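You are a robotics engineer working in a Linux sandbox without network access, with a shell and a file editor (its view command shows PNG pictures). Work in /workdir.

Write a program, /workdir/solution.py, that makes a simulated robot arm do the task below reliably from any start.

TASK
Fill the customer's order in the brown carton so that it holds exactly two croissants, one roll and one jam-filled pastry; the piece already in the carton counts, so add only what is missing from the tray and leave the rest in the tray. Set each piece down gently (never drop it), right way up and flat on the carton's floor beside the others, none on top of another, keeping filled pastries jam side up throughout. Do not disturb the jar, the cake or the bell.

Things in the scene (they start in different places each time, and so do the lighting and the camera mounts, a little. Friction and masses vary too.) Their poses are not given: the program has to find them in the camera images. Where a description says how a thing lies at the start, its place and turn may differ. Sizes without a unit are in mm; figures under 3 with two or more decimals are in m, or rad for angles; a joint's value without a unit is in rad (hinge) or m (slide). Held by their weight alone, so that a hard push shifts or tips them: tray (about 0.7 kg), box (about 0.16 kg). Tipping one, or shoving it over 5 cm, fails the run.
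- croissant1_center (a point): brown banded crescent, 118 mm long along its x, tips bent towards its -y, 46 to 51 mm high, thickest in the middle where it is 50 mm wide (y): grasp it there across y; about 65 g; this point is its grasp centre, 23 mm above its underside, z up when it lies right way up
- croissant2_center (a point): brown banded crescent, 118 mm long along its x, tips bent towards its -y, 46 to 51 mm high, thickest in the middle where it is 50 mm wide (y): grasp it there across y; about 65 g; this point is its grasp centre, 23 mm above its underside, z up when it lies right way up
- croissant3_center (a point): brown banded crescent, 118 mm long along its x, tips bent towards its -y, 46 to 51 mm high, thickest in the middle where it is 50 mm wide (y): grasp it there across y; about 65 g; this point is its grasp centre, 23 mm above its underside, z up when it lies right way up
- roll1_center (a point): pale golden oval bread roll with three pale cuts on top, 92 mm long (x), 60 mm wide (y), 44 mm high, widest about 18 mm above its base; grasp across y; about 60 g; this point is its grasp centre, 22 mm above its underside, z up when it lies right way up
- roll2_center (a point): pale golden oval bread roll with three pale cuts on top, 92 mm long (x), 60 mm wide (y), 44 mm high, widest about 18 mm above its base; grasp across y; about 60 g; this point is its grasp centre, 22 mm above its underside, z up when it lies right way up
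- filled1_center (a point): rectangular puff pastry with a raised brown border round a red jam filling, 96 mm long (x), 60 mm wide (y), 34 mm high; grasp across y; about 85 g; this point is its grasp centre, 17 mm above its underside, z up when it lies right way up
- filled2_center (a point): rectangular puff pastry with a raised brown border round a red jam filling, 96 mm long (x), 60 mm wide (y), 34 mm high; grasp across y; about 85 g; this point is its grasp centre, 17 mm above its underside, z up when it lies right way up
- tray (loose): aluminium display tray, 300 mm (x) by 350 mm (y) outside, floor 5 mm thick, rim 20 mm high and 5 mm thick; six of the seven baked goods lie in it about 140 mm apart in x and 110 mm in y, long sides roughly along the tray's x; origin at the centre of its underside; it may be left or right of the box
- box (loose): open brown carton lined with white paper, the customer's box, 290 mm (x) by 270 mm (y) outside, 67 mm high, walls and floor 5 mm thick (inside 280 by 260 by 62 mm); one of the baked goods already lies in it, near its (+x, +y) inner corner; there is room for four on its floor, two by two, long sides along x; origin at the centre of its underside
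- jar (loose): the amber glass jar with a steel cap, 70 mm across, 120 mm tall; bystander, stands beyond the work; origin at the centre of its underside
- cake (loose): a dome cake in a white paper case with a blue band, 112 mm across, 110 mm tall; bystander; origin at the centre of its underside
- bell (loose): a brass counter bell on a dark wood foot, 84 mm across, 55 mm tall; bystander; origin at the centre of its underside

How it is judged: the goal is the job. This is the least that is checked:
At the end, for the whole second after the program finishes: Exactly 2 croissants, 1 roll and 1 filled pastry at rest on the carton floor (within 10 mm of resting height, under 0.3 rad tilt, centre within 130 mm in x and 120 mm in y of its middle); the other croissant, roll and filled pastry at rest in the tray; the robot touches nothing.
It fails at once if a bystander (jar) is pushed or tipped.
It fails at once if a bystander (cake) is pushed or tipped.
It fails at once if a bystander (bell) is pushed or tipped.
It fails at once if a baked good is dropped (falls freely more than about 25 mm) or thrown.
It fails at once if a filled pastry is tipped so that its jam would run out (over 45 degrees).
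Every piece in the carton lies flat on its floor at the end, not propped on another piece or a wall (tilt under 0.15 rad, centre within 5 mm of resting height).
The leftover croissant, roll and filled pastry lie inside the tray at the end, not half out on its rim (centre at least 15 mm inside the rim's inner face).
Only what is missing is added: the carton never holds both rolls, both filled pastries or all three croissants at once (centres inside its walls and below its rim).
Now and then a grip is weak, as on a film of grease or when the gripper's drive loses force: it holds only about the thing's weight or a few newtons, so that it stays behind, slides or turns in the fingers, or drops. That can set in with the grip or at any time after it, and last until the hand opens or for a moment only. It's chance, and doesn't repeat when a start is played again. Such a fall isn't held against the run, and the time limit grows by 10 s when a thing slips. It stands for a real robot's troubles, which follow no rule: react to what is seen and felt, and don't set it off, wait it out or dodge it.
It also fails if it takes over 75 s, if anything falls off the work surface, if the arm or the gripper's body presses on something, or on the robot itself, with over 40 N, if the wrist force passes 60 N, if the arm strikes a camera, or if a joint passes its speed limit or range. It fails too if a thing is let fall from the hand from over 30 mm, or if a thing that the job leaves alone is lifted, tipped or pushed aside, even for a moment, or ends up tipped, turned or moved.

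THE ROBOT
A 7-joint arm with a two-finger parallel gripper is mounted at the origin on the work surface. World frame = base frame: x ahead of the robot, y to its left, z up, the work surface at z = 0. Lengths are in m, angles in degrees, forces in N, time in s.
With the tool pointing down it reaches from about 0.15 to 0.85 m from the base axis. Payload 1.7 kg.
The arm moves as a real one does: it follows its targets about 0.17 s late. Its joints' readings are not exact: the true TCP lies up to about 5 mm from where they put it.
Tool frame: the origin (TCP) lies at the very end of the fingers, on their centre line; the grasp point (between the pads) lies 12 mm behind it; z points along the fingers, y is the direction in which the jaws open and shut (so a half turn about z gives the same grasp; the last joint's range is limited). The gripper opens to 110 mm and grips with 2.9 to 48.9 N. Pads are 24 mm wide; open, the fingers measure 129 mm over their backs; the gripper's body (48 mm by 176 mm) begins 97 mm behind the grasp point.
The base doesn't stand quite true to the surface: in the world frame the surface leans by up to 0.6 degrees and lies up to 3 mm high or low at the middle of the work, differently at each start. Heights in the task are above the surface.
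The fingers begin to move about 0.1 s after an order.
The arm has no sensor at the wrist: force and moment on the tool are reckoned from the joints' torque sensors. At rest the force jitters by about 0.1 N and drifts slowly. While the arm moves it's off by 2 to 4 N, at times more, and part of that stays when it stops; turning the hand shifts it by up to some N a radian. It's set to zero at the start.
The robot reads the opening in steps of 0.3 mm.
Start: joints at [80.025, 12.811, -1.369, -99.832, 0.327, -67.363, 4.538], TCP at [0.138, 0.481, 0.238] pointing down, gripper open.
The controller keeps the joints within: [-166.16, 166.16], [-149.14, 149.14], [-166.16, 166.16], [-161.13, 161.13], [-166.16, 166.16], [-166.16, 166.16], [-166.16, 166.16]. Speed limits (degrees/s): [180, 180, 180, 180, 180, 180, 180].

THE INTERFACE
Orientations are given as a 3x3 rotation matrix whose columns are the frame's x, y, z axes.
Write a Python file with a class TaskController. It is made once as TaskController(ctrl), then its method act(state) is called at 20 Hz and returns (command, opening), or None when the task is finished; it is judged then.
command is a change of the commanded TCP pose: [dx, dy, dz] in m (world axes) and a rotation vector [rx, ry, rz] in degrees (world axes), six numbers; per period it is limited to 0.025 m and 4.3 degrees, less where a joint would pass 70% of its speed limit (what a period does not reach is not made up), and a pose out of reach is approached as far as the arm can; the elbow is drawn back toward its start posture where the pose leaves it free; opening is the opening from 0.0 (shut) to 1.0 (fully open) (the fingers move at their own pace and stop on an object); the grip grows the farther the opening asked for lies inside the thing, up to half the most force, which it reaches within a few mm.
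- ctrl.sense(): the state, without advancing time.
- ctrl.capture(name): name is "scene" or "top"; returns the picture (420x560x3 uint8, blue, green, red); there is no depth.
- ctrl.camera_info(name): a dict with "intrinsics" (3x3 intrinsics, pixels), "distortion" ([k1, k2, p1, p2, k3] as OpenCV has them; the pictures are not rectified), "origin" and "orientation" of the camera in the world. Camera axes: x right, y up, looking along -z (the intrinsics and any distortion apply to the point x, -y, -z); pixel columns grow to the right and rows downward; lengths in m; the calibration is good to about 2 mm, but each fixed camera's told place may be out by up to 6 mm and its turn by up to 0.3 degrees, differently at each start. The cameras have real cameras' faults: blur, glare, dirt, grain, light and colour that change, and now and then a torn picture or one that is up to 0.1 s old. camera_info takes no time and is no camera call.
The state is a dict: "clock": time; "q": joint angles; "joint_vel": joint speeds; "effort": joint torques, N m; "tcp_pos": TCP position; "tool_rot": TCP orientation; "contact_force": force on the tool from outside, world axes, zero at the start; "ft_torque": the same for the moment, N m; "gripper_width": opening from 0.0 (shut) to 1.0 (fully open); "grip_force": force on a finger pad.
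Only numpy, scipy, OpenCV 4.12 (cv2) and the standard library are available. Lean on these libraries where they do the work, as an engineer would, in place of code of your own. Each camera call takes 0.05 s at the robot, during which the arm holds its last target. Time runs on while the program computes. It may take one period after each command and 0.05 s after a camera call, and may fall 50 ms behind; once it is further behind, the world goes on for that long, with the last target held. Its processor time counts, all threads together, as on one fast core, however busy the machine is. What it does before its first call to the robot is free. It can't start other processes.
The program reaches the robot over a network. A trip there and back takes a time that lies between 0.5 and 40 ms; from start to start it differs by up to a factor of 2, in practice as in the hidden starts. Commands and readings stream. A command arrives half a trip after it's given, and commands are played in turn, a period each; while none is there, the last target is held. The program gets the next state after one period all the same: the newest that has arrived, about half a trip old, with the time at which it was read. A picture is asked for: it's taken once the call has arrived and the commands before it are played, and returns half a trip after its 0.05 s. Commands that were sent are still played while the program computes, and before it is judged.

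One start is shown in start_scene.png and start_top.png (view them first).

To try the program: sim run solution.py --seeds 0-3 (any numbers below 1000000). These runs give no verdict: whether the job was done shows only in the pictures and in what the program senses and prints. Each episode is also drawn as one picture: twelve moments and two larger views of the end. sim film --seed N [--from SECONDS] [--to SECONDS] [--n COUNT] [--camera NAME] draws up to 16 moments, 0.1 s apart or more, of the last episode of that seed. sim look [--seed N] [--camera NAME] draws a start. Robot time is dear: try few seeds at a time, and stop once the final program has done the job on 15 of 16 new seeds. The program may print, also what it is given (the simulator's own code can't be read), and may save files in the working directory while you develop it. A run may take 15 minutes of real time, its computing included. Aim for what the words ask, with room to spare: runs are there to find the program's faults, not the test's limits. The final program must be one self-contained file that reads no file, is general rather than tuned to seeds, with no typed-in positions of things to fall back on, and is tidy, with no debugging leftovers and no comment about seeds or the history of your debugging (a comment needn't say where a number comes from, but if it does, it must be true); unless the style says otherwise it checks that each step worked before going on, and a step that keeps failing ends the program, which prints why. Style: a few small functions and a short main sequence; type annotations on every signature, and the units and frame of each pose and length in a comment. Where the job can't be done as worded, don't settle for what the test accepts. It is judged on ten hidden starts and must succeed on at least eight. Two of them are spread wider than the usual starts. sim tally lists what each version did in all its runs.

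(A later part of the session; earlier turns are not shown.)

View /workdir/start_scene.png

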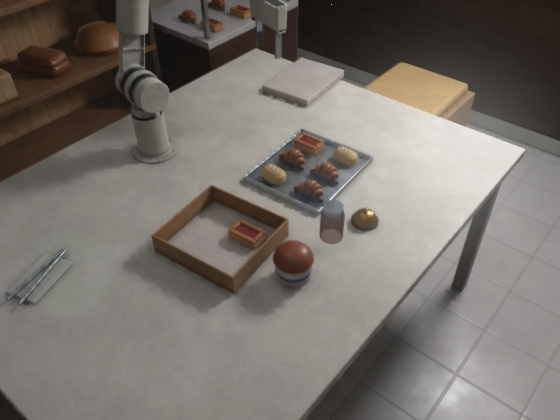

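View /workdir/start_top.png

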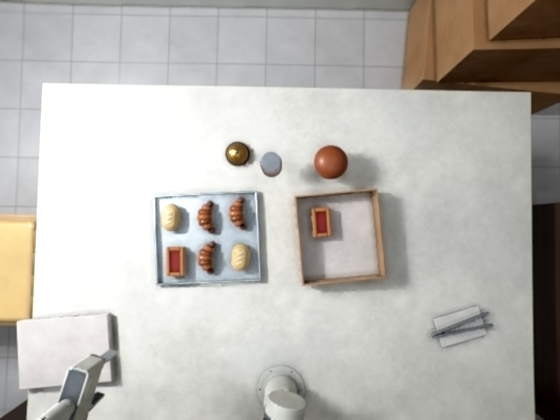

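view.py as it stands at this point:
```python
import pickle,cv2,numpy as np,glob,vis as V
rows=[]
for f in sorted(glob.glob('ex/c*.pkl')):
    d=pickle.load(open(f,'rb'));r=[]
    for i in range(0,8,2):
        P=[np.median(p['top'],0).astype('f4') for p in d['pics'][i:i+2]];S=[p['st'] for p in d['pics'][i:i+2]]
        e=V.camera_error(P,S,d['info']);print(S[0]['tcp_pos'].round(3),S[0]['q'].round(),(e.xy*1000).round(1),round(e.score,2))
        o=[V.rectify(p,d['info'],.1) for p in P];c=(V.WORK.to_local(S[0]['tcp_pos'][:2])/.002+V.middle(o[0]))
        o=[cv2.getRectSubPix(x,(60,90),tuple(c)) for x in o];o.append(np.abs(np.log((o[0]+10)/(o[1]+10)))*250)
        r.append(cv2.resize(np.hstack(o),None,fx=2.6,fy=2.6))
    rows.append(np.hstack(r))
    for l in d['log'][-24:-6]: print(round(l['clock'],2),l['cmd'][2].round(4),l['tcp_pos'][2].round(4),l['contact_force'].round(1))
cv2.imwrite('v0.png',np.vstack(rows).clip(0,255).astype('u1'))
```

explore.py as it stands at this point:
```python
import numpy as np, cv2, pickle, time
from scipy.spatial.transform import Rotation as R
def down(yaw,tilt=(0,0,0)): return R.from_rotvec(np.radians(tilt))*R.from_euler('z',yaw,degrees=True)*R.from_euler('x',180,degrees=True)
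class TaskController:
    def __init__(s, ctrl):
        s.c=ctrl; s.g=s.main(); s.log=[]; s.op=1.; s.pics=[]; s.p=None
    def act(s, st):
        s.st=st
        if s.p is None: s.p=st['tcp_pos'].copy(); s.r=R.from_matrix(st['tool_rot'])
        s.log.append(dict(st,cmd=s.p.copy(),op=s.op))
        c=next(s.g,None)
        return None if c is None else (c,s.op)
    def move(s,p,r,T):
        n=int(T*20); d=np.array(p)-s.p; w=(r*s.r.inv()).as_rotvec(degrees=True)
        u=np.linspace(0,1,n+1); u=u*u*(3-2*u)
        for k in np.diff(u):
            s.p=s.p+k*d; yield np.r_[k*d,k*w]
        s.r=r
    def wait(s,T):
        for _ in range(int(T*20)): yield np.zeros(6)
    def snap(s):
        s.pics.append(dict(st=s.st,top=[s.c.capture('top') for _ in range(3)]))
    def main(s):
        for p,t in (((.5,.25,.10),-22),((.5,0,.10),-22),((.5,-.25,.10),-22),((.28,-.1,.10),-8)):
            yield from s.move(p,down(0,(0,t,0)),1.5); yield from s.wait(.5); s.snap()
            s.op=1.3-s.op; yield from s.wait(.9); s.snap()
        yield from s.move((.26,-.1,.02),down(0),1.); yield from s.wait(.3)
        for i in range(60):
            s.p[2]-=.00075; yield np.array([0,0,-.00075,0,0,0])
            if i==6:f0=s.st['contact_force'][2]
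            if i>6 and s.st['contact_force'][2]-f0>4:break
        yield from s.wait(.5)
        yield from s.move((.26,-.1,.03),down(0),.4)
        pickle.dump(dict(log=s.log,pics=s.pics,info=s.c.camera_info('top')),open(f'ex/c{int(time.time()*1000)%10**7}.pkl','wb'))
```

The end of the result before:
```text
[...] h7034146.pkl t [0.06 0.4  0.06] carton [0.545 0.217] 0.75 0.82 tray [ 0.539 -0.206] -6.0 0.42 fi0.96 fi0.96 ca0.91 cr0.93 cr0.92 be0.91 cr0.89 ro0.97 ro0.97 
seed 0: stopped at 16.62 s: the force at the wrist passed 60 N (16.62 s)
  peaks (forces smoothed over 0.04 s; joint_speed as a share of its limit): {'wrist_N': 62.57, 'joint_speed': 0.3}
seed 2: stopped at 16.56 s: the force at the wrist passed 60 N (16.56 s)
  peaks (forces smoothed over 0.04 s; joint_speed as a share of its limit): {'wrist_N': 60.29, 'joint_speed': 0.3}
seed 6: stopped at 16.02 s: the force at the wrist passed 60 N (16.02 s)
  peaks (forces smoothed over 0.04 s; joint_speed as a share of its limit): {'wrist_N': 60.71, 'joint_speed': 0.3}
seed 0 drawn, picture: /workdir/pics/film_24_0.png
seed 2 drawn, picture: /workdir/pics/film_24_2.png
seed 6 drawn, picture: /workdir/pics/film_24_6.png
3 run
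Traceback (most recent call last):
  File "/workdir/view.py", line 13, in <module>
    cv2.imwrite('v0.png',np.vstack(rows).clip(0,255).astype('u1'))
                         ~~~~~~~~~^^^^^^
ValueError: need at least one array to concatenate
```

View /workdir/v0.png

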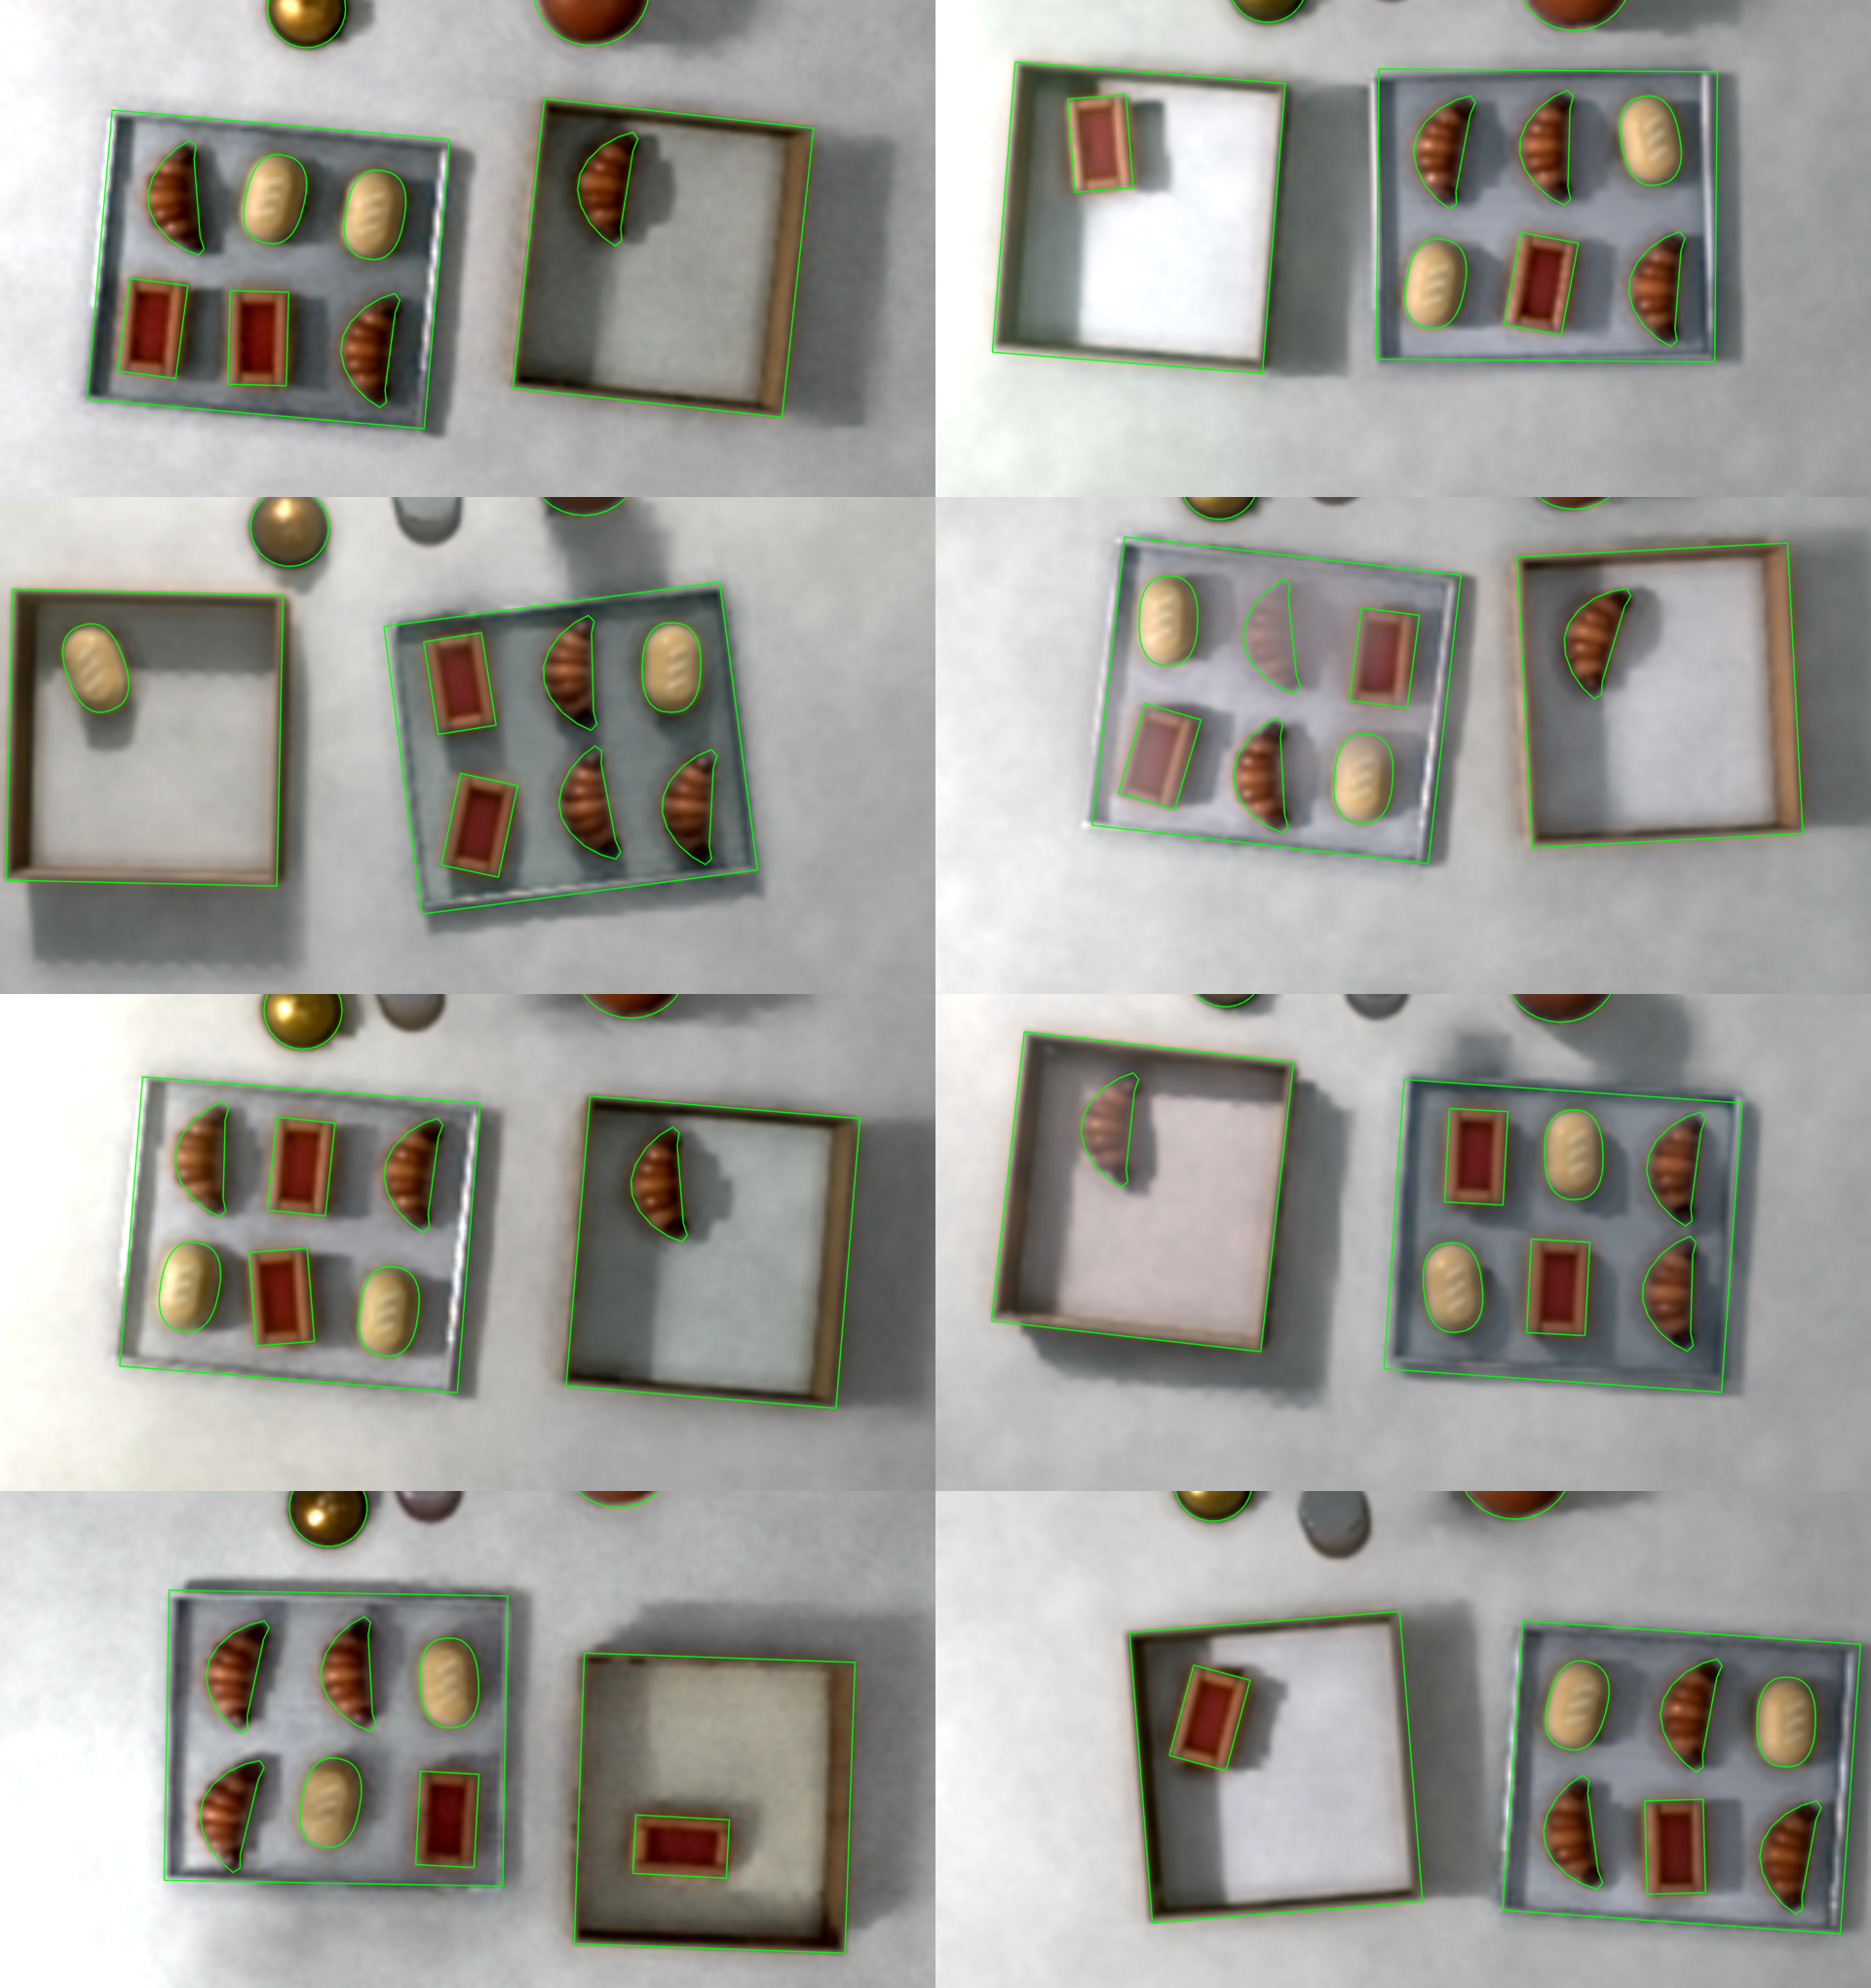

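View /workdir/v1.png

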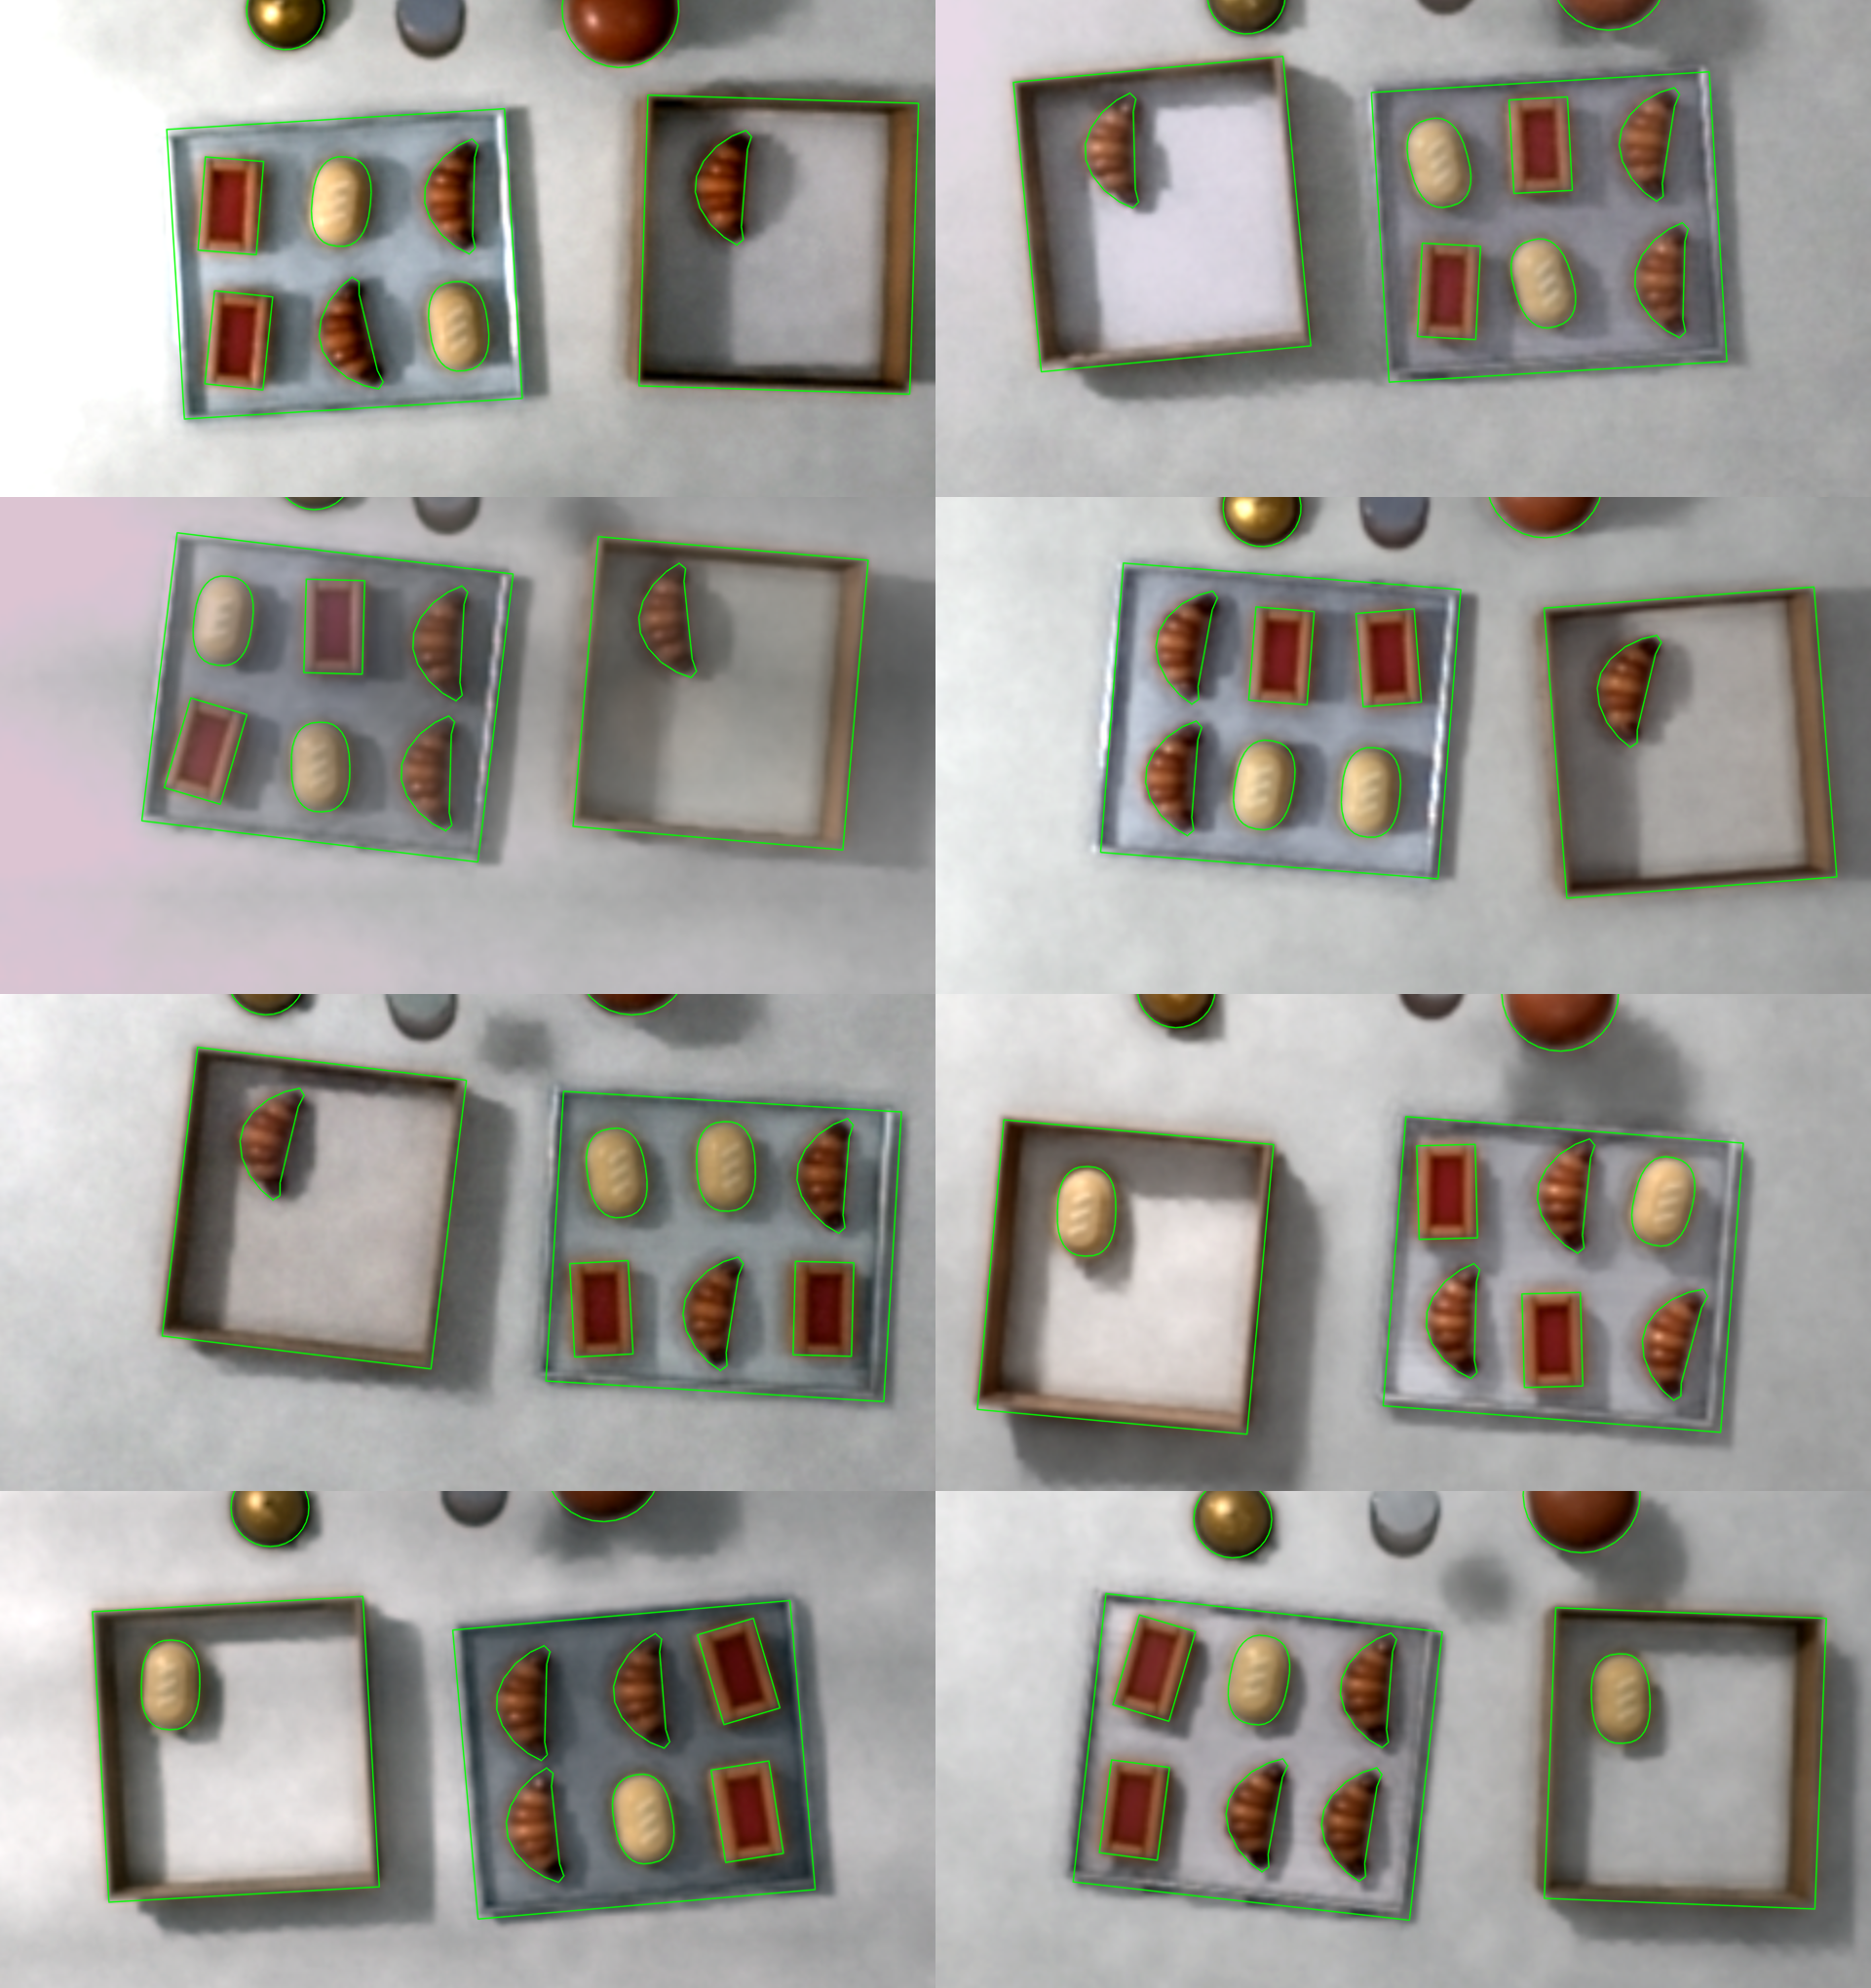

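```bash
cd /workdir; python3 - <<'E'
s=open('explore.py').read()
a=s.index("        yield from s.move((.26,-.1,.02)")
s=s[:a]+'''        pickle.dump(dict(log=s.log,pics=s.pics,info=s.c.camera_info('top')),open(f'ex/c{int(time.time()*1000)%10**7}.pkl','wb'))
        yield from s.move((.26,-.1,.012),down(0),1.); yield from s.wait(.3)
        L=[]
        for i in range(100):
            s.p[2]-=.0003; yield np.array([0,0,-.0003,0,0,0])
            L.append((s.st['clock'],s.p[2]*1e3,s.st['tcp_pos'][2]*1e3,s.st['contact_force'][2]))
            if i==6:f0=s.st['contact_force'][2]
            if i>6 and s.st['contact_force'][2]-f0>3:break
        dz=s.st['tcp_pos'][2]+.001-s.p[2]; s.p[2]+=dz; yield np.array([0,0,dz,0,0,0])
        for i in range(9):
            L.append((s.st['clock'],s.p[2]*1e3,s.st['tcp_pos'][2]*1e3,s.st['contact_force'][2])); yield np.zeros(6)
        print(np.round(L[-18:],2))
'''
open('explore.py','w').write(s)
E
sed -i '/for l in d/d' view.py; sim run explore.py --seeds 0,6; python3 view.py
```

View /workdir/v0.png

```text
seed 0: ran (18.81 s)
  peaks (forces smoothed over 0.04 s; joint_speed as a share of its limit): {'wrist_N': 22.66, 'joint_speed': 0.3}
  printed:
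    [[ 1.657e+01  3.000e+00  4.310e+00  6.200e-01]
     [ 1.662e+01  2.700e+00  4.010e+00  7.300e-01]
     [ 1.667e+01  2.400e+00  3.720e+00  4.100e-01]
     [ 1.672e+01  2.100e+00  3.430e+00  1.100e-01]
     [ 1.677e+01  1.800e+00  3.140e+00 -2.000e-02]
     [ 1.682e+01  1.500e+00  2.850e+00 -2.000e-01]
     [ 1.687e+01  1.200e+00  2.560e+00  7.700e-01]
     [ 1.692e+01  9.000e-01  2.270e+00  7.100e-01]
     [ 1.697e+01  6.000e-01  1.990e+00  7.040e+00]
     [ 1.702e+01  2.990e+00  1.910e+00  2.164e+01]
     [ 1.707e+01  2.990e+00  1.880e+00  2.596e+01]
     [ 1.712e+01  2.990e+00  1.910e+00  2.168e+01]
     [ 1.717e+01  2.990e+00  2.030e+00  4.630e+00]
     [ 1.722e+01  2.990e+00  2.120e+00  6.800e-01]
     [ 1.727e+01  2.990e+00  2.200e+00 -3.200e-01]
     [ 1.732e+01  2.990e+00  2.290e+00 -4.000e-02]
     [ 1.737e+01  2.990e+00  2.380e+00 -1.200e-01]
     [ 1.742e+01  2.990e+00  2.460e+00 -3.800e-01]]
seed 6: ran (17.98 s)
  peaks (forces smoothed over 0.04 s; joint_speed as a share of its limit): {'wrist_N': 19.81, 'joint_speed': 0.3}
  printed:
    [[15.76  5.4   6.55  1.06]
     [15.81  5.1   6.26  0.81]
     [15.86  4.8   5.96  0.82]
     [15.91  4.5   5.67  0.72]
     [15.96  4.2   5.38  0.78]
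     [16.01  3.9   5.09  0.76]
     [16.06  3.6   4.8   0.93]
     [16.11  3.3   4.5   1.59]
     [16.16  3.    4.24  9.02]
     [16.21  5.24  4.16 21.48]
     [16.26  5.24  4.15 23.64]
     [16.31  5.24  4.2  14.67]
     [16.36  5.24  4.3   4.49]
     [16.41  5.24  4.4   1.56]
     [16.46  5.24  4.48  2.13]
     [16.51  5.24  4.58  1.08]
     [16.56  5.24  4.71  0.9 ]
     [16.61  5.24  4.83  0.17]]
seed 0 drawn, picture: /workdir/pics/film_26_0.png
seed 6 drawn, picture: /workdir/pics/film_26_6.png
2 run
[0.5  0.25 0.1 ] [  59.   26.  -25. -115.   -7.  -24.   43.] [-4.  2.] 0.67
[0.5 0.  0.1] [  16.   14.  -10. -127.    1.  -18.    6.] [-2.  0.] 0.72
[ 0.5   -0.249  0.1  ] [ -32.   19.    4. -116.   20.  -27.  -45.] [ 0. -4.] 0.86
[ 0.28 -0.1   0.1 ] [ -11.   -4.   -3. -141.    3.  -35.  -16.] [ 0. -4.] 0.87
[0.5  0.25 0.1 ] [  59.   26.  -25. -115.   -6.  -24.   43.] [4. 8.] 0.56
[0.5 0.  0.1] [  16.   14.  -10. -127.    1.  -18.    6.] [4. 4.] 0.66
[ 0.5   -0.249  0.1  ] [ -32.   19.    4. -116.   20.  -27.  -45.] [4. 0.] 0.84
[ 0.28 -0.1   0.1 ] [ -11.   -4.   -3. -141.    3.  -35.  -16.] [8. 2.] 0.87
```

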